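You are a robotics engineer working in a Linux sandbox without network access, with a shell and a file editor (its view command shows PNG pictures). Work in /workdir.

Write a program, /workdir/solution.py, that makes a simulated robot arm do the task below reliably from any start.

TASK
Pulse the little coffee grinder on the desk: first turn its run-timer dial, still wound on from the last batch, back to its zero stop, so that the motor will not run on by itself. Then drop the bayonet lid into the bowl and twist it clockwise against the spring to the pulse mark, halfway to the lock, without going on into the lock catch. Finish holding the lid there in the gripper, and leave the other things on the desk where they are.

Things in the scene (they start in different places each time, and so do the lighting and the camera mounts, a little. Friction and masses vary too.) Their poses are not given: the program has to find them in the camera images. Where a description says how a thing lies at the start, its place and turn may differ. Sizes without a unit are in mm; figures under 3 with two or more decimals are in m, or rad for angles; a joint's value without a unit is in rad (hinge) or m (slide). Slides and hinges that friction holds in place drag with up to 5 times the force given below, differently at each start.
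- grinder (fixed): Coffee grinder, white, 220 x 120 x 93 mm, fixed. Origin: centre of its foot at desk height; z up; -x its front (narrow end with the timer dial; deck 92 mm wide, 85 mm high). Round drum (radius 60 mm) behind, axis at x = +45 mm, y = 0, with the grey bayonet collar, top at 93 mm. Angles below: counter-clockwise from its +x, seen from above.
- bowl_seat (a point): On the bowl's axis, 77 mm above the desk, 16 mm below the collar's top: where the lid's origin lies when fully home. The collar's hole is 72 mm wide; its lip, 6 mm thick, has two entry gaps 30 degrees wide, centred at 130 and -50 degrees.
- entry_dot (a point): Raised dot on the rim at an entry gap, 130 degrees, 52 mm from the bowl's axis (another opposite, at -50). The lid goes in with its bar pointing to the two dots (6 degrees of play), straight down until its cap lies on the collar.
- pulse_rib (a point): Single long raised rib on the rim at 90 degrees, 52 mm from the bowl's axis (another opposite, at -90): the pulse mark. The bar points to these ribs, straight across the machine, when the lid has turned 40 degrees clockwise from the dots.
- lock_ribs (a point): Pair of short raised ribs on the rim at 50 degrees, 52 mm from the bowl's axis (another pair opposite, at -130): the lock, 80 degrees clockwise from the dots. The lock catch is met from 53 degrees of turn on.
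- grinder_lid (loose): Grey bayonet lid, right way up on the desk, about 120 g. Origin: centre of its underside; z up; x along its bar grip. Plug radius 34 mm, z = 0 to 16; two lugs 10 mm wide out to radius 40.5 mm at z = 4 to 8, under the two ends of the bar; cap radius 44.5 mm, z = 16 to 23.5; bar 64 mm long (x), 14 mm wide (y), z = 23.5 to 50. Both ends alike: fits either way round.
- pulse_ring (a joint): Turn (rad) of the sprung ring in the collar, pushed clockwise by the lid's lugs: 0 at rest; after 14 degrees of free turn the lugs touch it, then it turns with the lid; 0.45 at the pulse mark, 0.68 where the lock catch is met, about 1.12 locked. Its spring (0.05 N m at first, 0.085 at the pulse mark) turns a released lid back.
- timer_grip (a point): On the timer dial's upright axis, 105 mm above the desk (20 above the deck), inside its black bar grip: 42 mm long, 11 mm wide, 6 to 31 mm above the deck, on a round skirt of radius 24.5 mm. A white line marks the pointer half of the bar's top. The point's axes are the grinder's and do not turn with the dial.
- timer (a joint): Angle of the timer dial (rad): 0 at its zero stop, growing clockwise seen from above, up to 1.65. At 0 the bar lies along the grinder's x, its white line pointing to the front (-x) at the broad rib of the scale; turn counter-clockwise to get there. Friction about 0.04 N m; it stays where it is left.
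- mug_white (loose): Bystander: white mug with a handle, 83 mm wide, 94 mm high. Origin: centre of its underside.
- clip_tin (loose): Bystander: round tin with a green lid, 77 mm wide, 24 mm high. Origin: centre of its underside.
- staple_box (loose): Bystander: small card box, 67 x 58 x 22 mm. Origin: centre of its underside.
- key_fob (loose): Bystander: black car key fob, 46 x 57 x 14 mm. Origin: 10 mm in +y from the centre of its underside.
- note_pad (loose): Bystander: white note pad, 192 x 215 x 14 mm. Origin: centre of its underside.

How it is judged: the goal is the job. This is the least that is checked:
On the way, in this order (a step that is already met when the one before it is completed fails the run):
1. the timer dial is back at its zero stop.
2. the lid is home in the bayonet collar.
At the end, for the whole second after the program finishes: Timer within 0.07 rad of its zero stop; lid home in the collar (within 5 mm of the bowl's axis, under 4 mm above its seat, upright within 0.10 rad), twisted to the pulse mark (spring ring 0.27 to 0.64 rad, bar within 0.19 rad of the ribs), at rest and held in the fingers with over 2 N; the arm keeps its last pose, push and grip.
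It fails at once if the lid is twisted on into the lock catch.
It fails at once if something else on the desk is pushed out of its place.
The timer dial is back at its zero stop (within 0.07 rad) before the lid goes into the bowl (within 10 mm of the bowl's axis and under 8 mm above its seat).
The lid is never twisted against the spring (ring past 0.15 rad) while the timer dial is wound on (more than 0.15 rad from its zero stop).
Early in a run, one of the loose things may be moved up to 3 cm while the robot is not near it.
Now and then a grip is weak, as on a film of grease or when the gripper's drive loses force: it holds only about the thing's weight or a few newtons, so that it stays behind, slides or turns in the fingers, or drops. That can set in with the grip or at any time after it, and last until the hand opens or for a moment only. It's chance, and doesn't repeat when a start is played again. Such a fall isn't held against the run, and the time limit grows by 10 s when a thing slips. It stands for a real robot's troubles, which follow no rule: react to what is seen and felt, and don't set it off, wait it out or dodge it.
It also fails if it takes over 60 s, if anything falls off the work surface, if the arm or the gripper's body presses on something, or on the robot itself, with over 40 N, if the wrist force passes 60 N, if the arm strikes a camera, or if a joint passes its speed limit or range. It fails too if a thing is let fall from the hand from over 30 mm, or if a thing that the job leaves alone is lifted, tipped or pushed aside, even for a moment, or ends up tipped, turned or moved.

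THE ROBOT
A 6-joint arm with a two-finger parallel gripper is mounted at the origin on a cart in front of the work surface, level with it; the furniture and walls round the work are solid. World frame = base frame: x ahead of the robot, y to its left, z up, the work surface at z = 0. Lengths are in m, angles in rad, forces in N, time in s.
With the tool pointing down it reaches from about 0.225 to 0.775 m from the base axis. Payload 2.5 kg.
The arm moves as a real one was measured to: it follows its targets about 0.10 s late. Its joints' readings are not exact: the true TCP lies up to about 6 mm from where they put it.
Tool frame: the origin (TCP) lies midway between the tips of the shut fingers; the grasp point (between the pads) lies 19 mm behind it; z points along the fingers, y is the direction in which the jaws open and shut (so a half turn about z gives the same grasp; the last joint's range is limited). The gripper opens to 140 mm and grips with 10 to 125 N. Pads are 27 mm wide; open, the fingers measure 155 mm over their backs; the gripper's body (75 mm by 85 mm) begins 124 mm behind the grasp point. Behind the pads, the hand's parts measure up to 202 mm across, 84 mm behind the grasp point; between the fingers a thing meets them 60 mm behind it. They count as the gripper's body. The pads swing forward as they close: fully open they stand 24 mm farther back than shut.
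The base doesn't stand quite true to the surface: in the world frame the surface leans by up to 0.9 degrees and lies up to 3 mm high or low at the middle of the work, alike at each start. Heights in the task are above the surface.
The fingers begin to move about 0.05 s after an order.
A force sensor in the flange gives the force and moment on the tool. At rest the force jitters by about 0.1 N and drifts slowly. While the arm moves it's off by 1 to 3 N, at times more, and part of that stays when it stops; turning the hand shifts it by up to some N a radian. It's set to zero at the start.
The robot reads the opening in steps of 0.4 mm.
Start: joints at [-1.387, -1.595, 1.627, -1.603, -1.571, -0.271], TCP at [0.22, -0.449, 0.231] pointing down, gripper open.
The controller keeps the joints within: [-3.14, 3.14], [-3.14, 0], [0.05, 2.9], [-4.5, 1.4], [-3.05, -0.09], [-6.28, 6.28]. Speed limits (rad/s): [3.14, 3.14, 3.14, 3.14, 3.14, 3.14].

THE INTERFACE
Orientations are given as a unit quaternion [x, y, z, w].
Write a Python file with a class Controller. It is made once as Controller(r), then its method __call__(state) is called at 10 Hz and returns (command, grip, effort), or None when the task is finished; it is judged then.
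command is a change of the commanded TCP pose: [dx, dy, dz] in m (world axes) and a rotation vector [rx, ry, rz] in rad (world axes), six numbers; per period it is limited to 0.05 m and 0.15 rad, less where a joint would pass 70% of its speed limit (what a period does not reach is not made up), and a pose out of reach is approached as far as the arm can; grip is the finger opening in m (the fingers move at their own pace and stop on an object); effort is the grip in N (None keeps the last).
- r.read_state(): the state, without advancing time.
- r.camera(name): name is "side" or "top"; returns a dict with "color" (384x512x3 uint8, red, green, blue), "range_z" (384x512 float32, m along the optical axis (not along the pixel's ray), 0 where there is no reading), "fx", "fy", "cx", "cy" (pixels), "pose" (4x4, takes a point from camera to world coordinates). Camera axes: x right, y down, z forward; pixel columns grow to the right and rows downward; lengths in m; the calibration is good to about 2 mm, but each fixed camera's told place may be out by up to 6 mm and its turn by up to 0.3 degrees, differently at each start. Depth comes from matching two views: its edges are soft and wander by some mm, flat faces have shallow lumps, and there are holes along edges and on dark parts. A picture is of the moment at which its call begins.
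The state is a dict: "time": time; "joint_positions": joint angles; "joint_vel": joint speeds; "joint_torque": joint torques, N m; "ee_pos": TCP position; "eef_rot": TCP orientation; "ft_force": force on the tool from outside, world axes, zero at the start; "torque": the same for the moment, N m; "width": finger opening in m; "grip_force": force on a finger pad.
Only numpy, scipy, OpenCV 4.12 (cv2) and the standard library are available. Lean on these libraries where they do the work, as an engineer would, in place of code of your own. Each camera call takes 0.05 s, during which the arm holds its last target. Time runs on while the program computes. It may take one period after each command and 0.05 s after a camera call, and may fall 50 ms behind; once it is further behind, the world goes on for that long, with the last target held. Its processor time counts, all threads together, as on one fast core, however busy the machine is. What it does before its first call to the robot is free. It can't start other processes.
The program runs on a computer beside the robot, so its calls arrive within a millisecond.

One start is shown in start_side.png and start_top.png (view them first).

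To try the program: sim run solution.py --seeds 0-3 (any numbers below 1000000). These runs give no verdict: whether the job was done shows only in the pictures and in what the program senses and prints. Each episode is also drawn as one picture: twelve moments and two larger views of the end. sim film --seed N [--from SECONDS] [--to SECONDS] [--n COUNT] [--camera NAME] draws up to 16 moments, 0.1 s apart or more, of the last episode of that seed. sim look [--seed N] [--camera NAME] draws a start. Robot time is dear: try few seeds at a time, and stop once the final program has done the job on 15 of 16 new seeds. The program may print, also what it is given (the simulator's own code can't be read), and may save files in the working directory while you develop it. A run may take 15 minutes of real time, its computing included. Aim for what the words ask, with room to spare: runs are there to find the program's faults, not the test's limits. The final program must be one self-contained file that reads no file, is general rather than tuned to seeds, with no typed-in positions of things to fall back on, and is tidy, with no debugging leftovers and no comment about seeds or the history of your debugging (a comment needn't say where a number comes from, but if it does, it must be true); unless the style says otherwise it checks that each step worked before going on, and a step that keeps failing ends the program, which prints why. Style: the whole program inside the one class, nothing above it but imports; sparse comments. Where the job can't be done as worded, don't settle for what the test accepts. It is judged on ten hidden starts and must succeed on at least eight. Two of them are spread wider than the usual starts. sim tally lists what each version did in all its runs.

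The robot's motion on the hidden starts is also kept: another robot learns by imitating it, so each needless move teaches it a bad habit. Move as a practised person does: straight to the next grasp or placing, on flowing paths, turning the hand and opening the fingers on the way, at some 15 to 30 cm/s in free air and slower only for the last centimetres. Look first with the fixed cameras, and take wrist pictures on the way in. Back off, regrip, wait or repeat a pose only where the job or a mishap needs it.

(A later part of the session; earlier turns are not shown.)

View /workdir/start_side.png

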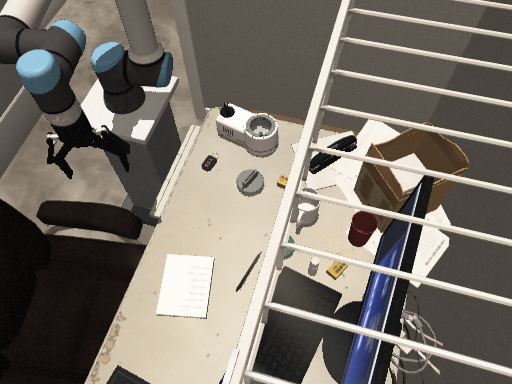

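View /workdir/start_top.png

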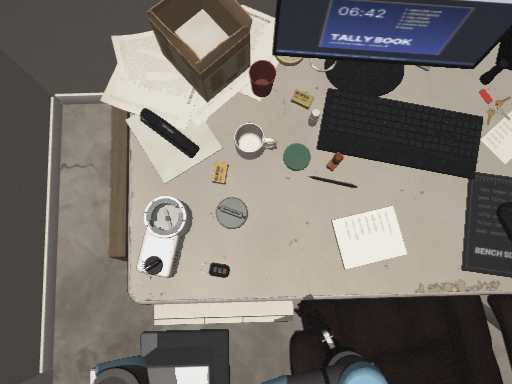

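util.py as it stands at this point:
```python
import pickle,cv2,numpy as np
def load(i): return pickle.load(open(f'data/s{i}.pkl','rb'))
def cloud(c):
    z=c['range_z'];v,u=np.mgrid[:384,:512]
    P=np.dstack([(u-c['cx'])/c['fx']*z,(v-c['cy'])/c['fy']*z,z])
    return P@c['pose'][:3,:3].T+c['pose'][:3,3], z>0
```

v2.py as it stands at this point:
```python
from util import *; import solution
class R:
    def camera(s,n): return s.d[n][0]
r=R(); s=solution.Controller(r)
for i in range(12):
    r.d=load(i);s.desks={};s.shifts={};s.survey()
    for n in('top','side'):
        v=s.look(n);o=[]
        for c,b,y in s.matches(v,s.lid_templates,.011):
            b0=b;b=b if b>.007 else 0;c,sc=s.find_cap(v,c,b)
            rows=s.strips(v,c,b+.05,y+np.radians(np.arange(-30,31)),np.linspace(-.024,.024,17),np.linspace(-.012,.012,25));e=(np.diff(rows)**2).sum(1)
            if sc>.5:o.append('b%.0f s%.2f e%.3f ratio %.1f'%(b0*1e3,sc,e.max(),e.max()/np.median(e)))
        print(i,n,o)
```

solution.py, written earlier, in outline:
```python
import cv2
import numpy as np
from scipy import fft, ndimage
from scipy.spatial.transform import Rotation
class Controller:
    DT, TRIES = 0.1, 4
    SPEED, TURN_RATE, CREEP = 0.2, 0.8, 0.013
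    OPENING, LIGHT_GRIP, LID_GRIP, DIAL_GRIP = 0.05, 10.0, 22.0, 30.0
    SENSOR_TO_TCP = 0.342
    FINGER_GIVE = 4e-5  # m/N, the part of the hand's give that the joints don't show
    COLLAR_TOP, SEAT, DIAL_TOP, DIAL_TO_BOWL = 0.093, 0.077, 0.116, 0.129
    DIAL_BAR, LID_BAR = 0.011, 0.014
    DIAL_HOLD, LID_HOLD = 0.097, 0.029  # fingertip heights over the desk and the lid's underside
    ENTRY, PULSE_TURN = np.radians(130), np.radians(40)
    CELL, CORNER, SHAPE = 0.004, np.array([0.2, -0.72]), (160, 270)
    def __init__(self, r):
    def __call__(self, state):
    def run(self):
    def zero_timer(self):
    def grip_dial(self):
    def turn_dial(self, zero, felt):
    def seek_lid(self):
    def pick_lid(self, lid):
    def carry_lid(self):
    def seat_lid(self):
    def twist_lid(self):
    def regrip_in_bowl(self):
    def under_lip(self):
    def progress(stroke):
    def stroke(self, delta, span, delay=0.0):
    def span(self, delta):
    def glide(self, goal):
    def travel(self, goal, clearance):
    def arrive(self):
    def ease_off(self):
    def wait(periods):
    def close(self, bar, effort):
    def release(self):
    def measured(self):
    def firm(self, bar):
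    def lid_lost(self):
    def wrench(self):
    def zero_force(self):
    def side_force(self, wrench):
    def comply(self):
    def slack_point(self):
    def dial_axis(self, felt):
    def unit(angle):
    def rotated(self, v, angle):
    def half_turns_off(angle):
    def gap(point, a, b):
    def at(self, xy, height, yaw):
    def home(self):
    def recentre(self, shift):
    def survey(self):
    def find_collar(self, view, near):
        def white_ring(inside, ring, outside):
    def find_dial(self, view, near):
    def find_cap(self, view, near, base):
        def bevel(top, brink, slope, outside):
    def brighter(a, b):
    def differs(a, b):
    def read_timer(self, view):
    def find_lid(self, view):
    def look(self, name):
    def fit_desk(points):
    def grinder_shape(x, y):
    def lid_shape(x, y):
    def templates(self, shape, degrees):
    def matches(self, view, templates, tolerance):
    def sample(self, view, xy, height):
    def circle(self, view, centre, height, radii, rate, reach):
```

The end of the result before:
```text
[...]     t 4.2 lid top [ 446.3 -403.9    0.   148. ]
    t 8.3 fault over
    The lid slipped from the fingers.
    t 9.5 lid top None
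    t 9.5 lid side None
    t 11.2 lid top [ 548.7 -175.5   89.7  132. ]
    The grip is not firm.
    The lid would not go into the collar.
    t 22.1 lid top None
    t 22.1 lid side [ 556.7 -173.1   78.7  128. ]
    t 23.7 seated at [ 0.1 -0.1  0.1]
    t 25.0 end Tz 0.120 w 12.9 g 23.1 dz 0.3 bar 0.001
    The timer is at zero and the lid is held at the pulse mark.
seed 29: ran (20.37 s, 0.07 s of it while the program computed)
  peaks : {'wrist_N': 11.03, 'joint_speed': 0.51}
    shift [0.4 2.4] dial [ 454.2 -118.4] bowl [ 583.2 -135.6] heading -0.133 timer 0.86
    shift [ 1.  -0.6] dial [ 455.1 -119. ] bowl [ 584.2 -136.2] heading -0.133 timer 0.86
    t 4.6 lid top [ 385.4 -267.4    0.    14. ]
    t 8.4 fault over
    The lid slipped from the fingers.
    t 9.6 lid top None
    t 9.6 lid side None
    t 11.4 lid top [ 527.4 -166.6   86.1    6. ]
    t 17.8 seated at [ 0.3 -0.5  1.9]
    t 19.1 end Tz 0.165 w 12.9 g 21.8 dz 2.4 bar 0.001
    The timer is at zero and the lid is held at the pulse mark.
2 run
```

```bash
cd /workdir; f(){ awk -v a=$2 -v b=$3 '$1>a && $1<b' logs/s$1.txt | sed 's/  */ /g'; }; f 26 9.3 12.5; echo; f 26 16.2 22.5; sim film --seed 26 --from 9.5 --to 25 --n 8 --camera side
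```

```bash
cd /workdir; f(){ awk -v a=$2 -v b=$3 '$1>a && $1<b' logs/s$1.txt | sed 's/  */ /g'; }; f 27 19.3 24; echo; f 28 12.8 18.5; cat > v2.py <<'E'
from util import *; import solution
s=solution.Controller(None);rows=[]
for i,ks in((26,(4,6)),(27,(5,8)),(28,(5,7)),(29,(5,5))):
  vs,s.desks,s.shifts=pickle.load(open(f'logs/s{i}.pkl','rb'));row=[]
  for k in ks:
    v=vs[k];l=s.find_lid(v);c=l[:2]-s.shifts[v['name']]
    g=np.linspace(.08,-.08,320);X,Y=np.meshgrid(g,g,indexing='ij')
    row.append(s.sample(dict(v,shade=v['color']),c+np.dstack([X,Y]),l[2]+.023)[...,::-1])
    a,b=np.rint((c-s.CORNER)/s.CELL).astype(int);h=v['height'][a-20:a+20,b-20:b+20][::-1,::-1]
    row.append(cv2.resize(cv2.applyColorMap(np.clip((h-.07)/.08*255,0,255).astype('u1'),cv2.COLORMAP_TURBO),(320,320),interpolation=0))
  rows.append(np.hstack(row))
cv2.imwrite('pics/z.png',np.vstack(rows))
E
python3 v2.py
```

View /workdir/pics/z.png

```text
 9.37 carry_lid cmd [ 569.8 -266.2 125.2] 2.499 p [ 569.7 -266.1 131.6] 2.499 F [ 0. -1. -3.6] T [-0.087 -0.226 0.008] w 12.9 g 23.5
 9.47 carry_lid cmd [ 569.8 -266.2 124.6] 2.499 p [ 569.7 -266.1 127.8] 2.499 F [ 0.2 -0.9 -3.6] T [-0.081 -0.219 0.001] w 12.9 g 23.5
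 9.57 carry_lid cmd [ 569.8 -266.2 124.6] 2.499 p [ 569.7 -266.1 125.3] 2.499 F [ 0.5 -0.6 -3.9] T [-0.077 -0.229 0.004] w 12.9 g 23.5
 9.67 seat_lid cmd [ 569.8 -266.2 123.3] 2.499 p [ 569.7 -266.1 124.5] 2.499 F [0. 0. 0.] T [ 0. -0. 0.] w 12.9 g 23.5
 9.77 seat_lid cmd [ 569.8 -266.2 122. ] 2.499 p [ 569.8 -266.2 124.2] 2.499 F [-0.1 0.2 1.3] T [-0.002 -0.021 -0.001] w 22.7 g 0.0
 9.87 seat_lid cmd [ 569.8 -266.2 120.7] 2.499 p [ 569.8 -266.2 123.1] 2.499 F [-0.3 -0.1 0.4] T [ 0.005 -0.004 0.012] w 29.9 g 0.0
 9.97 seat_lid cmd [ 569.8 -266.2 119.4] 2.499 p [ 569.8 -266.2 121.8] 2.499 F [-0.3 -0. 0.6] T [-0.002 -0.008 0.004] w 20.0 g 0.0
10.07 seat_lid cmd [ 569.8 -266.2 121. ] 2.499 p [ 569.6 -266.9 121. ] 2.499 F [-4.5 -2.7 10.5] T [-0.926 1.408 -0.036] w 12.9 g 21.4
10.17 seat_lid/wait cmd [ 568.5 -267.8 121.7] 2.499 p [ 569.7 -267. 120.9] 2.499 F [-4. -2.8 8.1] T [-0.918 1.202 -0.015] w 12.9 g 21.1
10.27 seat_lid/wait cmd [ 568.5 -267.8 121.7] 2.499 p [ 569.4 -267. 121.4] 2.499 F [ 0.6 -0.8 1.3] T [-0.271 -0.159 0.008] w 12.9 g 21.2
10.37 seat_lid/wait cmd [ 568.5 -267.8 121.7] 2.499 p [ 569. -267.5 121.7] 2.499 F [3.2 1.4 0.9] T [ 0.543 -0.777 0.03 ] w 12.9 g 21.7
10.47 seat_lid cmd [ 568.5 -267.8 120.4] 2.499 p [ 568.8 -267.7 121.9] 2.499 F [1.3 1.5 3. ] T [ 0.5 -0.34 0.028] w 12.9 g 21.1
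10.57 seat_lid cmd [ 568.5 -267.8 121.7] 2.499 p [ 568.9 -267.7 121.7] 2.499 F [1.9 2.5 4.7] T [ 0.764 -0.644 0.021] w 12.9 g 21.2
10.67 seat_lid/wait cmd [ 570. -266.5 122.3] 2.499 p [ 569. -267.6 121.5] 2.500 F [2.2 2.7 5. ] T [ 0.789 -0.66 0.039] w 12.9 g 21.2
10.77 seat_lid/wait cmd [ 570. -266.5 122.3] 2.499 p [ 569.1 -267.3 121.9] 2.499 F [-0. 0. 0.] T [-0.011 -0.017 0.019] w 12.9 g 21.2
10.87 seat_lid/wait cmd [ 570. -266.5 122.3] 2.499 p [ 569.7 -266.7 122.1] 2.499 F [-0.9 -0.5 -0.3] T [-0.175 0.28 0.006] w 12.9 g 21.2
10.97 seat_lid cmd [ 570. -266.5 121. ] 2.499 p [ 569.9 -266.6 122.2] 2.499 F [-1.2 -0.7 0.1] T [-0.176 0.245 -0.016] w 12.9 g 21.3
11.07 seat_lid cmd [ 570. -266.5 119.7] 2.499 p [ 569.9 -266.6 122. ] 2.499 F [-1.5 -0.7 2.1] T [-0.178 0.431 0. ] w 12.9 g 21.7
11.17 seat_lid cmd [ 570. -266.5 121.1] 2.499 p [ 569.9 -267. 121.1] 2.499 F [-3.7 -1.3 8.5] T [-0.517 1.275 -0.034] w 12.9 g 21.9
11.27 seat_lid/wait cmd [ 568.5 -267.6 121.8] 2.499 p [ 569.9 -267. 121. ] 2.499 F [-3.7 -0.9 7.3] T [-0.418 1.259 -0.011] w 12.9 g 21.7
11.37 seat_lid/wait cmd [ 568.5 -267.6 121.8] 2.499 p [ 569.5 -267.1 121.4] 2.499 F [ 0.1 -0.5 1. ] T [-0.156 -0.004 0.007] w 12.9 g 21.3
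11.47 seat_lid/wait cmd [ 568.5 -267.6 121.8] 2.499 p [ 568.9 -267.4 121.8] 2.499 F [1.3 0.4 0.9] T [ 0.306 -0.422 0.018] w 12.9 g 21.4
11.57 seat_lid cmd [ 568.5 -267.6 120.5] 2.499 p [ 568.8 -267.5 121.9] 2.499 F [1.5 0.6 1.1] T [ 0.294 -0.477 0.004] w 12.9 g 21.4
11.67 seat_lid cmd [ 568.5 -267.6 121.7] 2.499 p [ 568.9 -267.5 121.7] 2.499 F [1.7 1.4 4. ] T [ 0.557 -0.422 0.01 ] w 12.9 g 21.5
11.77 seat_lid/wait cmd [ 570. -266.3 122.3] 2.499 p [ 569. -267.5 121.5] 2.499 F [1.6 1.6 4.1] T [ 0.607 -0.51 -0.01 ] w 12.9 g 21.5
11.87 seat_lid/wait cmd [ 570. -266.3 122.3] 2.499 p [ 569.1 -267.2 121.9] 2.499 F [ 0.1 -0.2 -0.3] T [-0.04 0.008 0.005] w 12.9 g 21.3
11.97 seat_lid/wait cmd [ 570. -266.3 122.3] 2.499 p [ 569.7 -266.5 122.1] 2.499 F [-1. -0.7 -0.1] T [-0.164 0.293 -0.024] w 12.9 g 21.3
12.07 seat_lid cmd [ 570. -266.3 121. ] 2.499 p [ 569.8 -266.5 122.2] 2.499 F [-1.1 -1. -0.4] T [-0.221 0.324 -0.022] w 12.9 g 21.3
12.17 seat_lid cmd [ 570. -266.3 119.7] 2.499 p [ 569.8 -266.5 121.9] 2.499 F [-1.9 -0.8 1.4] T [-0.275 0.577 -0.002] w 12.9 g 21.5
12.27 seat_lid cmd [ 570. -266.3 121.1] 2.499 p [ 569.8 -266.8 121.1] 2.499 F [-4.1 -1.5 8.5] T [-0.347 1.395 0.004] w 12.9 g 22.2
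12.37 seat_lid/wait cmd [ 568.4 -267.2 121.8] 2.499 p [ 569.8 -266.9 121. ] 2.499 F [-4.1 -1. 7.7] T [-0.305 1.458 0.026] w 12.9 g 22.1
12.47 seat_lid/wait cmd [ 568.4 -267.2 121.8] 2.499 p [ 569.4 -266.9 121.4] 2.499 F [-0.1 -0.7 1.2] T [-0.29 0.001 0.012] w 12.9 g 21.3

16.27 pick_lid/arrive cmd [ 570.1 -269.7 175.6] 2.513 p [ 570.2 -270. 178.5] 2.499 F [-0.4 -0.2 0. ] T [ 0.013 0.013 -0.014] w 49.9 g 0.0
16.47 pick_lid/arrive cmd [ 570. -269.2 168.4] 2.544 p [ 570.3 -270. 177.8] 2.503 F [-0.2 -0.1 0.3] T [0.002 0.007 0.004] w 49.9 g 0.0
16.57 pick_lid/arrive cmd [ 569.9 -268.5 157.3] 2.581 p [ 570.2 -269.7 174.2] 2.520 F [-0.8 -0.2 1.6] T [-0.016 0.002 0.002] w 49.9 g 0.0
16.67 pick_lid/arrive cmd [ 569.8 -267.9 145.3] 2.609 p [ 570.2 -269.2 166.6] 2.549 F [-1.1 0.3 1.9] T [ 0.004 -0.012 0.009] w 49.9 g 0.0
16.77 pick_lid/arrive cmd [ 569.8 -267.8 135.4] 2.618 p [ 570. -268.5 155.8] 2.583 F [-1. -0.5 0.4] T [ 0.013 -0.016 -0.001] w 49.9 g 0.0
16.87 pick_lid/arrive cmd [ 569.8 -267.8 127.9] 2.618 p [ 569.8 -268. 144.4] 2.607 F [-0.7 0. 0.8] T [ 0.01 -0.006 0.003] w 49.9 g 0.0
16.97 pick_lid/arrive cmd [ 569.8 -267.8 122.8] 2.618 p [ 569.7 -267.8 134.8] 2.616 F [-0.8 -0.2 1. ] T [0.008 0.003 0.013] w 49.9 g 0.0
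17.07 pick_lid/arrive cmd [ 569.8 -267.8 118.7] 2.618 p [ 569.7 -267.7 127.6] 2.618 F [ 0.4 -0.1 1. ] T [ 0.007 -0.036 0. ] w 49.9 g 0.0
17.17 pick_lid/arrive cmd [ 569.8 -267.8 116.4] 2.618 p [ 569.7 -267.7 122.5] 2.618 F [ 0.1 -0.2 0.9] T [ 0.004 -0.002 0.002] w 49.9 g 0.0
17.27 pick_lid/arrive cmd [ 569.8 -267.8 116.3] 2.618 p [ 569.7 -267.8 118.7] 2.618 F [-0.3 0. 0.4] T [0.009 0.003 0.01 ] w 49.9 g 0.0
17.37 pick_lid/arrive cmd [ 569.8 -267.8 116.3] 2.618 p [ 569.7 -267.7 116.7] 2.618 F [0.1 0.1 0.3] T [-0.007 -0.014 0.01 ] w 49.9 g 0.0
17.47 pick_lid/arrive cmd [ 569.8 -267.8 116.3] 2.618 p [ 569.7 -267.8 116.3] 2.618 F [-0.2 -0.2 0.5] T [ 0.013 -0.008 -0.001] w 49.9 g 0.0
17.57 pick_lid/close cmd [ 569.8 -267.8 116.3] 2.618 p [ 569.8 -267.8 116.3] 2.618 F [-0.1 -0.3 0.5] T [0.008 0.011 0.014] w 49.9 g 0.0
17.67 pick_lid/close cmd [ 569.8 -267.8 116.3] 2.618 p [ 569.8 -267.8 116.3] 2.618 F [-0. -0.1 0.3] T [-0.004 0.002 0.014] w 40.1 g 0.0
17.77 pick_lid/close cmd [ 569.8 -267.8 116.3] 2.618 p [ 569.8 -267.6 116.3] 2.618 F [-0.2 5.1 5.4] T [ 2.439 0.154 -0.091] w 15.5 g 8.4
17.87 carry_lid cmd [ 569.8 -267.8 119.1] 2.618 p [ 569.9 -267.3 116.4] 2.618 F [0. 0. 0.] T [0. 0. 0.] w 12.5 g 27.1
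17.97 carry_lid cmd [ 569.8 -267.8 125.8] 2.618 p [ 569.8 -267.4 117. ] 2.618 F [-0. -2.6 -3.8] T [-0.934 -0.079 -0.004] w 12.5 g 26.7
18.07 carry_lid cmd [ 569.8 -267.6 133.7] 2.606 p [ 569.6 -267.6 120.2] 2.618 F [-0.1 -2.9 -4.2] T [-1.083 0.04 -0.001] w 12.5 g 26.7
18.17 carry_lid cmd [ 569.8 -267.1 140.2] 2.569 p [ 569.7 -267.7 126.7] 2.615 F [-0.5 -2.7 -4.1] T [-1.097 0.054 -0.002] w 12.5 g 26.7
18.27 carry_lid cmd [ 569.8 -266.5 142.5] 2.527 p [ 569.7 -267.5 134.1] 2.598 F [-0.8 -3.3 -3.2] T [-1.086 0.046 0.012] w 12.5 g 26.7
18.37 carry_lid cmd [ 569.8 -266.2 140.6] 2.501 p [ 569.8 -267.1 139.8] 2.563 F [ 0.3 -3.2 -3.3] T [-1.078 0.047 -0.005] w 12.5 g 26.7
18.47 carry_lid cmd [ 569.8 -266.2 136.9] 2.499 p [ 569.9 -266.6 141.7] 2.526 F [-0.1 -3.1 -3.3] T [-1.094 0.039 -0.02 ] w 12.5 g 26.7
18.57 carry_lid cmd [ 569.8 -266.2 132.5] 2.499 p [ 569.8 -266.3 139.9] 2.505 F [-0.3 -3.5 -3.6] T [-1.085 0.034 -0.012] w 12.5 g 26.7
18.67 carry_lid cmd [ 569.8 -266.2 128.3] 2.499 p [ 569.7 -266.1 136.2] 2.500 F [-0.4 -3.2 -3.3] T [-1.09 0.016 -0.025] w 12.5 g 26.7
18.77 carry_lid cmd [ 569.8 -266.2 125.4] 2.499 p [ 569.7 -266.1 131.9] 2.499 F [-0.6 -2.7 -3. ] T [-1.09 0.003 0.006] w 12.5 g 26.7
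18.87 carry_lid cmd [ 569.8 -266.2 124.6] 2.499 p [ 569.7 -266.1 128.1] 2.499 F [-0.2 -3.2 -3. ] T [-1.092 -0.007 -0.015] w 12.5 g 26.7
18.97 carry_lid cmd [ 569.8 -266.2 124.6] 2.499 p [ 569.7 -266.1 125.4] 2.499 F [-0.2 -3.1 -3.1] T [-1.081 -0.001 -0.005] w 12.5 g 26.7
19.07 seat_lid cmd [ 569.8 -266.2 123.3] 2.499 p [ 569.7 -266.1 124.5] 2.499 F [ 0. -0. 0.] T [0. 0. 0.] w 12.5 g 26.7
19.17 seat_lid cmd [ 569.8 -266.2 122. ] 2.499 p [ 569.7 -266.1 124.1] 2.499 F [0.2 0.1 0.3] T [-0.005 0.012 0.005] w 12.5 g 26.7
19.27 seat_lid cmd [ 569.8 -266.2 120.7] 2.499 p [ 569.7 -266.1 123. ] 2.499 F [-0.2 -0.5 0.4] T [-0.001 -0.008 -0.004] w 12.5 g 26.7
19.37 seat_lid cmd [ 569.8 -266.2 119.4] 2.499 p [ 569.7 -266.1 121.7] 2.499 F [-0.3 -0.1 0.1] T [ 0.001 -0.014 0.011] w 12.5 g 26.7
19.47 seat_lid cmd [ 569.8 -266.2 118.1] 2.499 p [ 569.7 -266.1 120.4] 2.499 F [-0.6 -0.2 -0.2] T [ 0. 0.001 -0.015] w 12.5 g 26.7
19.57 seat_lid cmd [ 569.8 -266.2 116.8] 2.499 p [ 569.7 -266.1 119.1] 2.499 F [-0.4 -0.1 0.6] T [ 0.006 -0.004 -0.011] w 12.5 g 26.7
19.67 seat_lid cmd [ 569.8 -266.2 115.5] 2.499 p [ 569.7 -266.1 117.8] 2.499 F [ 0. -0.2 0.5] T [-0.007 -0.012 0.004] w 12.5 g 26.7
19.77 seat_lid cmd [ 569.8 -266.2 114.2] 2.499 p [ 569.8 -266.4 116.7] 2.499 F [ 0.5 -2. 2.1] T [-0.601 -0.214 -0.011] w 12.5 g 26.8
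19.87 seat_lid cmd [ 569.8 -266.2 115.8] 2.499 p [ 569.9 -266.6 115.8] 2.499 F [-2.6 -1.1 10.8] T [-0.171 0.794 0.029] w 12.5 g 27.8
19.97 seat_lid/wait cmd [ 568.7 -269.4 116.5] 2.499 p [ 569.9 -266.6 115.7] 2.499 F [-1.9 -1. 8.6] T [-0.251 0.648 0.029] w 12.5 g 27.6
20.07 seat_lid/wait cmd [ 568.7 -269.4 116.5] 2.499 p [ 569.7 -267. 116.1] 2.499 F [1.9 2.8 2.7] T [ 0.966 -0.567 0.025] w 12.5 g 27.0
20.17 seat_lid/wait cmd [ 568.7 -269.4 116.5] 2.499 p [ 569.4 -267.9 116.6] 2.500 F [3.2 8.6 4.2] T [ 3.064 -1.05 0.046] w 12.5 g 27.1
20.27 seat_lid cmd [ 568.7 -269.4 116.7] 2.499 p [ 569.3 -268. 116.7] 2.500 F [3.3 8.7 4.4] T [ 3.081 -1.109 0.036] w 12.5 g 27.1
20.37 seat_lid/wait cmd [ 569.8 -266.6 117.5] 2.499 p [ 569.3 -268. 116.7] 2.500 F [3.3 8.5 4. ] T [ 3. -1.094 0.039] w 12.5 g 27.1
20.47 seat_lid/wait cmd [ 569.8 -266.6 117.5] 2.499 p [ 569.4 -267.7 116.9] 2.500 F [1.5 2.6 1.1] T [ 0.961 -0.497 0.037] w 12.5 g 26.9
20.57 seat_lid/wait cmd [ 569.8 -266.6 117.5] 2.499 p [ 569.7 -266.8 117.4] 2.499 F [ 0.2 0.4 -0.1] T [ 0.018 -0.02 0.014] w 12.5 g 26.7
20.67 seat_lid cmd [ 569.8 -266.6 116.2] 2.499 p [ 569.7 -266.6 117.4] 2.499 F [ 0. -0.2 -0.2] T [-0.021 -0.003 0.014] w 12.5 g 26.7
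20.77 seat_lid cmd [ 569.8 -266.6 114.9] 2.499 p [ 569.8 -266.6 117.1] 2.499 F [ 0.1 -0.3 -0.1] T [-0.048 -0.044 -0.001] w 12.5 g 26.7
20.87 seat_lid cmd [ 569.8 -266.6 116.1] 2.499 p [ 569.9 -266.7 116.1] 2.499 F [-0.2 -0.5 4.5] T [-0.08 0.132 0.014] w 12.5 g 27.2
20.97 seat_lid/wait cmd [ 572.9 -266.9 116.7] 2.499 p [ 569.9 -266.8 115.9] 2.499 F [-0.9 -0.1 5. ] T [0.051 0.285 0.023] w 12.5 g 27.3
21.07 seat_lid/wait cmd [ 572.9 -266.9 116.7] 2.499 p [ 570.3 -266.8 116.3] 2.499 F [-5.3 -0.2 3.1] T [-0.058 1.804 0.04 ] w 12.5 g 27.0
21.17 seat_lid/wait cmd [ 572.9 -266.9 116.7] 2.499 p [ 571.6 -267.4 116.7] 2.499 F [-10.3 -0.8 7. ] T [-0.362 3.598 0.137] w 12.5 g 27.5
21.27 seat_lid cmd [ 572.9 -266.9 116.8] 2.499 p [ 571.8 -267.5 116.8] 2.499 F [-10.6 -1.1 7. ] T [-0.382 3.732 0.113] w 12.5 g 27.5
21.37 seat_lid/wait cmd [ 570.3 -267.6 117.6] 2.499 p [ 571.8 -267.5 116.8] 2.499 F [-10.9 -1.3 6.5] T [-0.434 3.654 0.113] w 12.5 g 27.4
21.47 seat_lid/wait cmd [ 570.3 -267.6 117.6] 2.499 p [ 571.5 -267.6 117.1] 2.499 F [-3.2 -1.6 1.4] T [-0.555 1.101 0.005] w 12.5 g 26.9
21.57 seat_lid/wait cmd [ 570.3 -267.6 117.6] 2.499 p [ 570.6 -267.5 117.5] 2.499 F [-0.2 -0.3 -0.4] T [0. 0.05 0.011] w 12.5 g 26.7
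21.67 seat_lid cmd [ 570.3 -267.6 116.3] 2.499 p [ 570.3 -267.5 117.6] 2.499 F [ 0.2 -0. -0.3] T [0.007 0.014 0.004] w 12.5 g 26.7
21.77 seat_lid cmd [ 570.3 -267.6 115. ] 2.499 p [ 570.3 -267.6 117.3] 2.499 F [ 0.1 -0.3 -0.3] T [0.039 0.018 0.002] w 12.5 g 26.8
21.87 seat_lid cmd [ 570.3 -267.6 116.3] 2.499 p [ 570.4 -267.4 116.3] 2.499 F [-1.8 2.7 7.7] T [0.9 0.644 0.009] w 12.5 g 27.5
21.97 seat_lid/wait cmd [ 569.4 -264.6 117. ] 2.499 p [ 570.4 -267.4 116.2] 2.499 F [-1.9 2.7 7.3] T [0.908 0.71 0.015] w 12.5 g 27.5
22.07 seat_lid/wait cmd [ 569.4 -264.6 117. ] 2.499 p [ 570.1 -266.8 116.5] 2.499 F [-0. -1.5 0.5] T [-0.269 0.193 -0.027] w 12.5 g 26.8
22.17 seat_lid/wait cmd [ 569.4 -264.6 117. ] 2.499 p [ 569.8 -265.7 117.1] 2.499 F [ 1.4 -5.4 0.5] T [-1.944 -0.639 -0.02 ] w 12.5 g 26.8
22.27 seat_lid cmd [ 569.4 -264.6 117.3] 2.499 p [ 569.7 -265.5 117.3] 2.499 F [ 2.1 -5.9 0.4] T [-2.04 -0.764 -0.021] w 12.5 g 26.8
22.37 seat_lid/wait cmd [ 570.2 -266.9 118.2] 2.499 p [ 569.7 -265.5 117.4] 2.499 F [ 2.1 -5.5 0.2] T [-1.959 -0.792 -0.014] w 12.5 g 26.8
22.47 seat_lid/wait cmd [ 570.2 -266.9 118.2] 2.499 p [ 569.7 -265.6 117.7] 2.499 F [-0. -0.1 1.3] T [-0.015 0.03 -0.013] w 12.5 g 26.9
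picture: /workdir/pics/part_1_26.png
```

```text
19.40 pick_lid/arrive cmd [ 536.2 -318.5 118.3] 2.182 p [ 536.1 -318.5 122.6] 2.182 F [-0.5 0.3 0.8] T [ 0.005 -0.002 0.004] w 49.9 g 0.0
19.50 pick_lid/arrive cmd [ 536.2 -318.5 118.3] 2.182 p [ 536.1 -318.5 119.6] 2.182 F [-0.6 0.3 0.9] T [-0.005 -0.002 0.003] w 49.9 g 0.0
19.60 pick_lid/arrive cmd [ 536.2 -318.5 118.3] 2.182 p [ 536.1 -318.5 118.4] 2.182 F [-0.2 0.2 0.8] T [-0.016 -0.004 0.001] w 49.9 g 0.0
19.70 pick_lid/close cmd [ 536.2 -318.5 118.3] 2.182 p [ 536.1 -318.5 118.3] 2.182 F [-0.2 0.4 1. ] T [-0.007 -0.005 0.002] w 49.9 g 0.0
19.80 pick_lid/close cmd [ 536.2 -318.5 118.3] 2.182 p [ 536.2 -318.5 118.3] 2.182 F [0.1 0.2 1.2] T [-0.005 0.001 0.009] w 40.1 g 0.0
19.90 pick_lid/close cmd [ 536.2 -318.5 118.3] 2.182 p [ 536.2 -318.6 118.3] 2.182 F [-0.3 0.3 1. ] T [-0.002 -0.014 0.002] w 15.1 g 0.0
20.00 carry_lid cmd [ 536.2 -318.5 121.2] 2.182 p [ 536.4 -318.5 118.4] 2.182 F [0. 0. 0.] T [ 0. -0. 0.] w 12.9 g 25.2
20.10 carry_lid cmd [ 536.2 -318.5 128. ] 2.182 p [ 536.2 -318.4 119. ] 2.182 F [-1.2 -0.9 -2.6] T [-0.32 0.313 -0.004] w 12.9 g 25.0
20.20 carry_lid cmd [ 535.8 -317.9 136.1] 2.180 p [ 536. -318.4 122.3] 2.182 F [-1.1 -0.7 -3.6] T [-0.277 0.431 -0.014] w 12.9 g 25.0
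20.30 carry_lid cmd [ 534.5 -315.7 142.8] 2.174 p [ 535.9 -318.3 128.9] 2.181 F [-0.8 -0.8 -3.3] T [-0.32 0.427 -0.008] w 12.9 g 25.0
20.40 carry_lid cmd [ 533. -313.1 145.4] 2.167 p [ 535.5 -317.4 136.5] 2.178 F [-1. -1.2 -3.3] T [-0.335 0.411 -0.007] w 12.9 g 25.0
20.50 carry_lid cmd [ 531.9 -311.2 144.1] 2.162 p [ 534.3 -315.4 142.5] 2.173 F [-0.6 -1.1 -2.3] T [-0.322 0.41 -0.009] w 12.9 g 25.0
20.60 carry_lid cmd [ 531.8 -310.9 140.7] 2.161 p [ 533. -313.1 144.7] 2.166 F [-0.7 -1.5 -2.1] T [-0.313 0.407 -0.007] w 12.9 g 25.0
20.70 carry_lid cmd [ 531.8 -310.9 136.4] 2.161 p [ 532.1 -311.4 143.3] 2.162 F [-0.8 -0.5 -2.1] T [-0.271 0.429 -0.004] w 12.9 g 25.0
20.80 carry_lid cmd [ 531.8 -310.9 132.1] 2.161 p [ 531.8 -311. 140.1] 2.161 F [-0.8 -1.4 -2.2] T [-0.297 0.402 -0.011] w 12.9 g 25.0
20.90 carry_lid cmd [ 531.8 -310.9 128.7] 2.161 p [ 531.7 -310.9 135.8] 2.161 F [-0.9 -1.5 -1.8] T [-0.305 0.421 -0.015] w 12.9 g 25.0
21.00 carry_lid cmd [ 531.8 -310.9 127.4] 2.161 p [ 531.7 -310.9 131.7] 2.161 F [-1.3 -1.2 -2.2] T [-0.285 0.414 -0.004] w 12.9 g 25.0
21.10 carry_lid cmd [ 531.8 -310.9 127.4] 2.161 p [ 531.7 -310.9 128.7] 2.161 F [-1.5 -1. -2.5] T [-0.279 0.423 -0.008] w 12.9 g 25.0
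21.20 seat_lid cmd [ 531.8 -310.9 126.1] 2.161 p [ 531.6 -310.9 127.5] 2.161 F [ 0. 0. -0.] T [0. 0. 0.] w 12.9 g 25.0
21.30 seat_lid cmd [ 531.8 -310.9 124.8] 2.161 p [ 531.7 -310.9 127. ] 2.161 F [-0.4 0.1 0.4] T [-0.004 -0.007 -0.004] w 12.9 g 25.0
21.40 seat_lid cmd [ 531.8 -310.9 123.5] 2.161 p [ 531.7 -310.9 125.9] 2.161 F [-0. 0. -0.] T [ 0.017 -0.006 0.018] w 12.9 g 25.0
21.50 seat_lid cmd [ 531.8 -310.9 122.2] 2.161 p [ 531.7 -310.9 124.6] 2.161 F [-0.1 0.1 0.3] T [ 0.01 -0.007 0.015] w 12.9 g 25.0
21.60 seat_lid cmd [ 531.8 -310.9 120.9] 2.161 p [ 531.7 -310.9 123.3] 2.161 F [-0.1 0.3 0.2] T [ 0.017 -0.019 0.012] w 12.9 g 25.0
21.70 seat_lid cmd [ 531.8 -310.9 119.6] 2.161 p [ 531.7 -310.9 122. ] 2.161 F [0.1 0.6 0.1] T [ 0.003 -0.019 0.006] w 12.9 g 25.0
21.80 seat_lid cmd [ 531.8 -310.9 120.7] 2.161 p [ 531.7 -310.9 120.7] 2.161 F [0.4 0.6 3.6] T [ 0.038 -0.002 -0.004] w 12.9 g 25.3
21.90 seat_lid/wait cmd [ 534.2 -313. 121.3] 2.161 p [ 531.9 -311.1 120.5] 2.161 F [-0.6 0.6 5.7] T [0.371 0.296 0.02 ] w 12.9 g 25.6
22.00 seat_lid/wait cmd [ 534.2 -313. 121.3] 2.161 p [ 532.4 -311.4 120.9] 2.161 F [-0.9 0.6 1.1] T [0.167 0.176 0.018] w 12.9 g 25.1
22.10 seat_lid/wait cmd [ 534.2 -313. 121.3] 2.161 p [ 533.8 -312.7 121.2] 2.161 F [-0.2 0.5 0. ] T [0.009 0.01 0.013] w 12.9 g 25.0
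22.20 seat_lid cmd [ 534.2 -313. 120. ] 2.161 p [ 534.1 -312.9 121.2] 2.161 F [-0.5 0.4 0.2] T [0.051 0.044 0.011] w 12.9 g 25.0
22.30 seat_lid cmd [ 534.2 -313. 118.7] 2.161 p [ 534.2 -313. 120.9] 2.161 F [-0.3 0.6 2.5] T [0.103 0.123 0.016] w 12.9 g 25.2
22.40 seat_lid cmd [ 534.2 -313. 120.3] 2.161 p [ 534.3 -313.2 120.3] 2.161 F [-0.6 -0. 9.1] T [0.253 0.273 0.021] w 12.9 g 25.8
22.50 seat_lid/wait cmd [ 534.9 -316.3 120.8] 2.161 p [ 534.5 -313.3 120. ] 2.161 F [-0.5 -0.1 7.9] T [0.146 0.17 0.023] w 12.9 g 25.8
22.60 seat_lid/wait cmd [ 534.9 -316.3 120.8] 2.161 p [ 534.4 -313.8 120.5] 2.161 F [-0.6 1.2 1.1] T [ 0.311 0.107 -0. ] w 12.9 g 25.2
22.70 seat_lid/wait cmd [ 534.9 -316.3 120.8] 2.161 p [ 534.7 -315.9 120.7] 2.161 F [-0.3 0.1 0.2] T [-0.031 -0.017 0.001] w 12.9 g 25.0
22.80 seat_lid cmd [ 534.9 -316.3 119.5] 2.161 p [ 534.8 -316.2 120.7] 2.161 F [-0.4 0.5 -0.4] T [0.012 0.01 0.016] w 12.9 g 25.0
22.90 seat_lid cmd [ 534.9 -316.3 118.2] 2.161 p [ 534.8 -316.3 120.4] 2.161 F [-0.2 0.1 1.1] T [0.026 0.017 0.006] w 12.9 g 25.1
23.00 seat_lid cmd [ 534.9 -316.3 119.8] 2.161 p [ 535.1 -316.6 119.8] 2.161 F [-0.5 -0.3 8.4] T [0.063 0.17 0.018] w 12.9 g 25.9
23.10 seat_lid/wait cmd [ 536.5 -319.4 120.5] 2.161 p [ 535.2 -316.7 119.7] 2.161 F [ 0.1 -0.2 7.8] T [-0.009 0.062 0.022] w 12.9 g 25.8
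23.20 seat_lid/wait cmd [ 536.5 -319.4 120.5] 2.161 p [ 535.4 -317.2 120.1] 2.161 F [-0.1 0.9 -0.1] T [0.086 0.021 0.019] w 12.9 g 25.0
23.30 seat_lid/wait cmd [ 536.5 -319.4 120.5] 2.161 p [ 536.2 -319. 120.3] 2.161 F [ 0.2 0.4 -0.3] T [-0.019 -0.023 0.006] w 12.9 g 25.0
23.40 seat_lid cmd [ 536.5 -319.4 119.2] 2.161 p [ 536.4 -319.4 120.3] 2.161 F [-0.2 1. -0.1] T [ 0.031 -0.009 0.015] w 12.9 g 25.0
23.50 seat_lid cmd [ 536.5 -319.4 117.9] 2.161 p [ 536.4 -319.4 120. ] 2.161 F [ 0.1 0.9 -0. ] T [ 0.035 -0.005 0.002] w 12.9 g 25.0
23.60 seat_lid cmd [ 536.5 -319.4 116.6] 2.161 p [ 536.5 -319.4 118.9] 2.161 F [0.3 1.8 1.3] T [ 0.377 -0.201 -0.001] w 12.9 g 25.1
23.70 seat_lid cmd [ 536.5 -319.4 118.1] 2.161 p [ 536.7 -319.3 118.1] 2.161 F [-1.8 4.5 10.9] T [ 1.397 0.479 -0.028] w 12.9 g 26.1
23.80 seat_lid/wait cmd [ 533.9 -320.3 118.8] 2.161 p [ 536.7 -319.2 118. ] 2.161 F [-1.5 4.3 8.8] T [ 1.328 0.477 -0.008] w 12.9 g 25.9
23.90 seat_lid/wait cmd [ 533.9 -320.3 118.8] 2.161 p [ 536.2 -319.2 118.4] 2.161 F [3.9 4.1 2.3] T [ 1.338 -1.316 0.007] w 12.9 g 25.2

12.88 pick_lid/arrive cmd [ 548.7 -175.5 119.8] -0.838 p [ 548.7 -175.5 126.4] -0.838 F [ 8.5 2.5 -13.7] T [ 0.403 -3.051 -0.074] w 49.9 g 0.0
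12.98 pick_lid/arrive cmd [ 548.7 -175.5 119.4] -0.838 p [ 548.7 -175.5 122.4] -0.838 F [ 9. 2.4 -12.9] T [ 0.412 -3.057 -0.071] w 49.9 g 0.0
13.08 pick_lid/arrive cmd [ 548.7 -175.5 119.4] -0.838 p [ 548.7 -175.5 120. ] -0.838 F [ 8.8 1.9 -12.1] T [ 0.28 -2.908 -0.071] w 49.9 g 0.4
13.18 pick_lid/arrive cmd [ 548.7 -175.5 119.4] -0.838 p [ 548.7 -175.6 119.6] -0.838 F [ 8.1 1.8 -11.3] T [ 0.247 -2.798 -0.082] w 49.9 g 0.6
13.28 pick_lid/close cmd [ 548.7 -175.5 119.4] -0.838 p [ 548.7 -175.6 119.5] -0.838 F [ 8. 1.6 -11.2] T [ 0.254 -2.779 -0.089] w 49.9 g 0.6
13.38 pick_lid/close cmd [ 548.7 -175.5 119.4] -0.838 p [ 548.8 -175.6 119.5] -0.838 F [ 8.8 2.1 -13.1] T [ 0.404 -3.057 -0.075] w 40.1 g 0.0
13.48 pick_lid/close cmd [ 548.7 -175.5 119.4] -0.838 p [ 548.9 -175.5 119.5] -0.838 F [10.6 3.9 -4.6] T [ 0.883 -3.55 -0.13 ] w 15.5 g 17.5
13.58 pick_lid/close cmd [ 548.7 -175.5 119.4] -0.838 p [ 549.4 -175.5 120. ] -0.838 F [11.4 3.2 -8. ] T [ 0.761 -3.925 -0.043] w 14.7 g 20.1
13.68 pick_lid/close cmd [ 548.7 -175.5 119.4] -0.838 p [ 549.4 -175.5 120. ] -0.838 F [11.2 3. -7.7] T [ 0.739 -3.866 -0.04 ] w 14.7 g 20.1
13.78 pick_lid/close cmd [ 548.7 -175.5 119.4] -0.838 p [ 549.4 -175.5 120. ] -0.837 F [11.5 3.3 -7.8] T [ 0.739 -3.881 -0.04 ] w 14.7 g 20.1
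13.88 pick_lid/close/release/wait cmd [ 548.7 -175.5 119.4] -0.838 p [ 549.4 -175.5 120. ] -0.838 F [11.4 3. -8. ] T [ 0.741 -3.882 -0.047] w 14.7 g 20.1
13.98 pick_lid/close/release/wait cmd [ 548.7 -175.5 119.4] -0.838 p [ 549. -175.5 119.7] -0.838 F [ 8.5 1.8 -13.3] T [ 0.305 -2.941 -0.087] w 24.6 g 0.0
14.08 pick_lid/close cmd [ 548.7 -175.5 119.4] -0.838 p [ 548.7 -175.5 119.4] -0.838 F [ 9. 2.3 -13.3] T [ 0.395 -3.034 -0.073] w 48.4 g 0.0
14.18 pick_lid/close cmd [ 548.7 -175.5 119.4] -0.838 p [ 548.8 -175.5 119.4] -0.838 F [ 9.1 2.3 -13.2] T [ 0.402 -3.044 -0.071] w 40.1 g 0.0
14.28 pick_lid/close cmd [ 548.7 -175.5 119.4] -0.838 p [ 549.2 -175. 119.5] -0.838 F [23.2 19.8 -1.7] T [ 6.186 -7.987 0.041] w 15.5 g 10.6
14.38 carry_lid cmd [ 548.7 -175.5 122.1] -0.838 p [ 550.1 -174.3 120.2] -0.837 F [-0. 0. 0.] T [0. 0. 0.] w 12.1 g 25.4
14.48 carry_lid cmd [ 548.7 -175.5 128.7] -0.838 p [ 549.9 -174.3 120.7] -0.837 F [-0.9 -3.2 -5.7] T [-0.838 0.154 0.016] w 12.1 g 25.0
14.58 carry_lid cmd [ 549. -175. 136.3] -0.842 p [ 549.2 -174.4 123.3] -0.837 F [ -2.5 -4.5 -10.9] T [-1.291 0.581 -0.079] w 12.1 g 24.8
14.68 carry_lid cmd [ 550. -173.4 142.5] -0.855 p [ 549.2 -174.5 129.5] -0.838 F [-4.1 -5.4 -9.3] T [-1.788 1.067 -0.101] w 12.1 g 24.7
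14.78 carry_lid cmd [ 551.1 -171.6 144.7] -0.871 p [ 549.3 -174.5 136.7] -0.845 F [-7.9 -9.8 -8.9] T [-3.368 2.709 -0.083] w 12.1 g 24.6
14.88 carry_lid cmd [ 551.9 -170.4 143.1] -0.881 p [ 550.2 -173.2 142.1] -0.858 F [-7.6 -9.3 -8.6] T [-3.275 2.64 -0.08 ] w 12.1 g 24.6
14.98 carry_lid cmd [ 551.9 -170.3 139.6] -0.882 p [ 551.2 -171.6 143.9] -0.871 F [-7.9 -9.6 -8.1] T [-3.267 2.612 -0.078] w 12.1 g 24.6
15.08 carry_lid cmd [ 551.9 -170.3 135.2] -0.882 p [ 551.8 -170.6 142.3] -0.879 F [-7.2 -9.8 -7.1] T [-3.263 2.631 -0.08 ] w 12.1 g 24.6
15.18 carry_lid cmd [ 551.9 -170.3 130.9] -0.882 p [ 551.9 -170.3 138.8] -0.881 F [-8. -9.4 -7.2] T [-3.286 2.642 -0.076] w 12.1 g 24.6
15.28 carry_lid cmd [ 551.9 -170.3 127.8] -0.882 p [ 551.9 -170.3 134.6] -0.882 F [-7.3 -9.2 -7.6] T [-3.299 2.629 -0.08 ] w 12.1 g 24.6
15.38 carry_lid cmd [ 551.9 -170.3 126.7] -0.882 p [ 551.8 -170.3 130.6] -0.882 F [-7.7 -9.4 -7.2] T [-3.447 2.635 -0.067] w 12.1 g 24.6
15.48 carry_lid cmd [ 551.9 -170.3 126.7] -0.882 p [ 551.8 -170.3 127.8] -0.882 F [-7.3 -9.9 -7.5] T [-3.487 2.599 -0.072] w 12.1 g 24.6
15.58 seat_lid cmd [ 551.9 -170.3 125.4] -0.882 p [ 551.8 -170.3 126.7] -0.882 F [-0. -0. 0.] T [0. 0. 0.] w 12.1 g 24.6
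15.68 seat_lid cmd [ 551.9 -170.3 124.1] -0.882 p [ 551.9 -170.3 126.3] -0.882 F [0. 0.2 0. ] T [0.062 0.021 0.001] w 12.1 g 24.6
15.78 seat_lid cmd [ 551.9 -170.3 122.8] -0.882 p [ 551.9 -170.3 125.1] -0.882 F [ 0.3 0.4 -0.7] T [ 0.068 0.026 -0.008] w 12.1 g 24.6
15.88 seat_lid cmd [ 551.9 -170.3 121.5] -0.882 p [ 551.9 -170.3 123.8] -0.882 F [ 1. 0.3 -0.9] T [ 0.103 0.024 -0.008] w 12.1 g 24.6
15.98 seat_lid cmd [ 551.9 -170.3 120.2] -0.882 p [ 551.9 -170.3 122.5] -0.882 F [ 0.5 0.2 -0.7] T [0.14 0.02 0.011] w 12.1 g 24.6
16.08 seat_lid cmd [ 551.9 -170.3 118.9] -0.882 p [ 551.9 -170.2 121.2] -0.882 F [ 0.5 0.4 -0.1] T [0.152 0.027 0.003] w 12.1 g 24.6
16.18 seat_lid cmd [ 551.9 -170.3 117.6] -0.882 p [ 551.9 -170.3 119.9] -0.882 F [0.6 1.1 1.3] T [ 0.248 -0.012 -0.006] w 12.1 g 24.8
16.28 seat_lid cmd [ 551.9 -170.3 119.2] -0.882 p [ 552.2 -170.3 119.2] -0.882 F [-1.8 3. 13.7] T [ 0.731 0.942 -0.013] w 12.1 g 25.8
16.38 seat_lid/wait cmd [ 553.6 -167.8 120. ] -0.882 p [ 552.3 -170.5 119.2] -0.882 F [-0.3 1.6 9.8] T [0.433 0.478 0. ] w 12.1 g 25.5
16.48 seat_lid/wait cmd [ 553.6 -167.8 120. ] -0.882 p [ 552.5 -169.9 119.6] -0.882 F [-0.1 -0.2 2.3] T [-0.218 0.31 0.003] w 12.1 g 24.9
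16.58 seat_lid/wait cmd [ 553.6 -167.8 120. ] -0.882 p [ 552.9 -169.1 119.9] -0.882 F [-3.9 -6.8 0.5] T [-2.48 1.704 0.007] w 12.1 g 24.8
16.68 seat_lid cmd [ 553.6 -167.8 119.9] -0.882 p [ 553. -169. 119.9] -0.883 F [-4.3 -7.6 0.2] T [-2.679 1.786 -0.006] w 12.1 g 24.8
16.78 seat_lid/wait cmd [ 552.2 -170.3 120.7] -0.882 p [ 553. -169. 119.9] -0.883 F [-4.3 -7.5 0.3] T [-2.681 1.793 -0.007] w 12.1 g 24.8
16.88 seat_lid/wait cmd [ 552.2 -170.3 120.7] -0.882 p [ 552.7 -169.4 120. ] -0.883 F [-1.6 -3.8 -2.9] T [-1.521 0.804 -0.015] w 12.1 g 24.6
16.98 seat_lid/wait cmd [ 552.2 -170.3 120.7] -0.882 p [ 552.2 -170.2 120.5] -0.882 F [-0.4 -0.4 -1.2] T [-0.058 0.155 -0. ] w 12.1 g 24.7
17.08 seat_lid cmd [ 552.2 -170.3 119.4] -0.882 p [ 552.1 -170.3 120.6] -0.882 F [ 0.4 0.2 -1.1] T [ 0.071 0.058 -0.008] w 12.1 g 24.7
17.18 seat_lid cmd [ 552.2 -170.3 118.1] -0.882 p [ 552.1 -170.3 120.3] -0.882 F [ 0.4 -0. -0.8] T [ 0.081 0.089 -0.006] w 12.1 g 24.7
17.28 seat_lid cmd [ 552.2 -170.3 119.4] -0.882 p [ 552.3 -170.3 119.4] -0.882 F [1.1 1.9 4.6] T [ 0.481 0.035 -0.005] w 12.1 g 25.2
17.38 seat_lid/wait cmd [ 554.7 -168.3 120.1] -0.882 p [ 552.4 -170.3 119.3] -0.882 F [0.1 1.5 6.1] T [ 0.417 0.248 -0.015] w 12.1 g 25.3
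17.48 seat_lid/wait cmd [ 554.7 -168.3 120.1] -0.882 p [ 552.8 -169.9 119.7] -0.882 F [-1.8 -1.3 -0. ] T [-0.58 0.752 -0.002] w 12.1 g 24.8
17.58 seat_lid/wait cmd [ 554.7 -168.3 120.1] -0.882 p [ 553.6 -169.5 119.9] -0.882 F [-5.9 -6.1 0.8] T [-2.163 2.419 0.049] w 12.1 g 24.9
17.68 seat_lid cmd [ 554.7 -168.3 119.9] -0.882 p [ 553.7 -169.4 119.9] -0.883 F [-6.9 -6.8 1.3] T [-2.33 2.591 0.05 ] w 12.1 g 24.9
17.78 seat_lid/wait cmd [ 552.6 -170.5 120.7] -0.882 p [ 553.7 -169.4 119.9] -0.883 F [-6.7 -6.6 1.1] T [-2.313 2.548 0.047] w 12.1 g 24.9
17.88 seat_lid/wait cmd [ 552.6 -170.5 120.7] -0.882 p [ 553.4 -169.8 119.9] -0.883 F [-2.9 -3.3 -2.4] T [-1.287 1.205 -0.012] w 12.1 g 24.6
17.98 seat_lid/wait cmd [ 552.6 -170.5 120.7] -0.882 p [ 552.7 -170.4 120.4] -0.882 F [-0.1 -0.4 -0.9] T [-0.105 0.179 -0.006] w 12.1 g 24.7
18.08 seat_lid cmd [ 552.6 -170.5 119.4] -0.882 p [ 552.5 -170.5 120.5] -0.882 F [ 0.1 0.2 -0.8] T [0.031 0.079 0.004] w 12.1 g 24.7
18.18 seat_lid cmd [ 552.6 -170.5 118.1] -0.882 p [ 552.6 -170.5 120.2] -0.882 F [ 0.5 0.2 -0.6] T [0.039 0.097 0.011] w 12.1 g 24.7
18.28 seat_lid cmd [ 552.6 -170.5 119.3] -0.882 p [ 552.8 -170.5 119.3] -0.882 F [0.4 1.9 5.6] T [ 0.485 0.04 -0.015] w 12.1 g 25.2
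18.38 seat_lid/wait cmd [ 552.9 -167.6 120.1] -0.882 p [ 552.9 -170.6 119.3] -0.882 F [-0.1 1.6 6.8] T [ 0.425 0.298 -0.006] w 12.1 g 25.4
18.48 seat_lid/wait cmd [ 552.9 -167.6 120.1] -0.882 p [ 552.8 -169.9 119.6] -0.882 F [ 0.2 -1.9 0.4] T [-0.672 0.295 0.004] w 12.1 g 24.8
```

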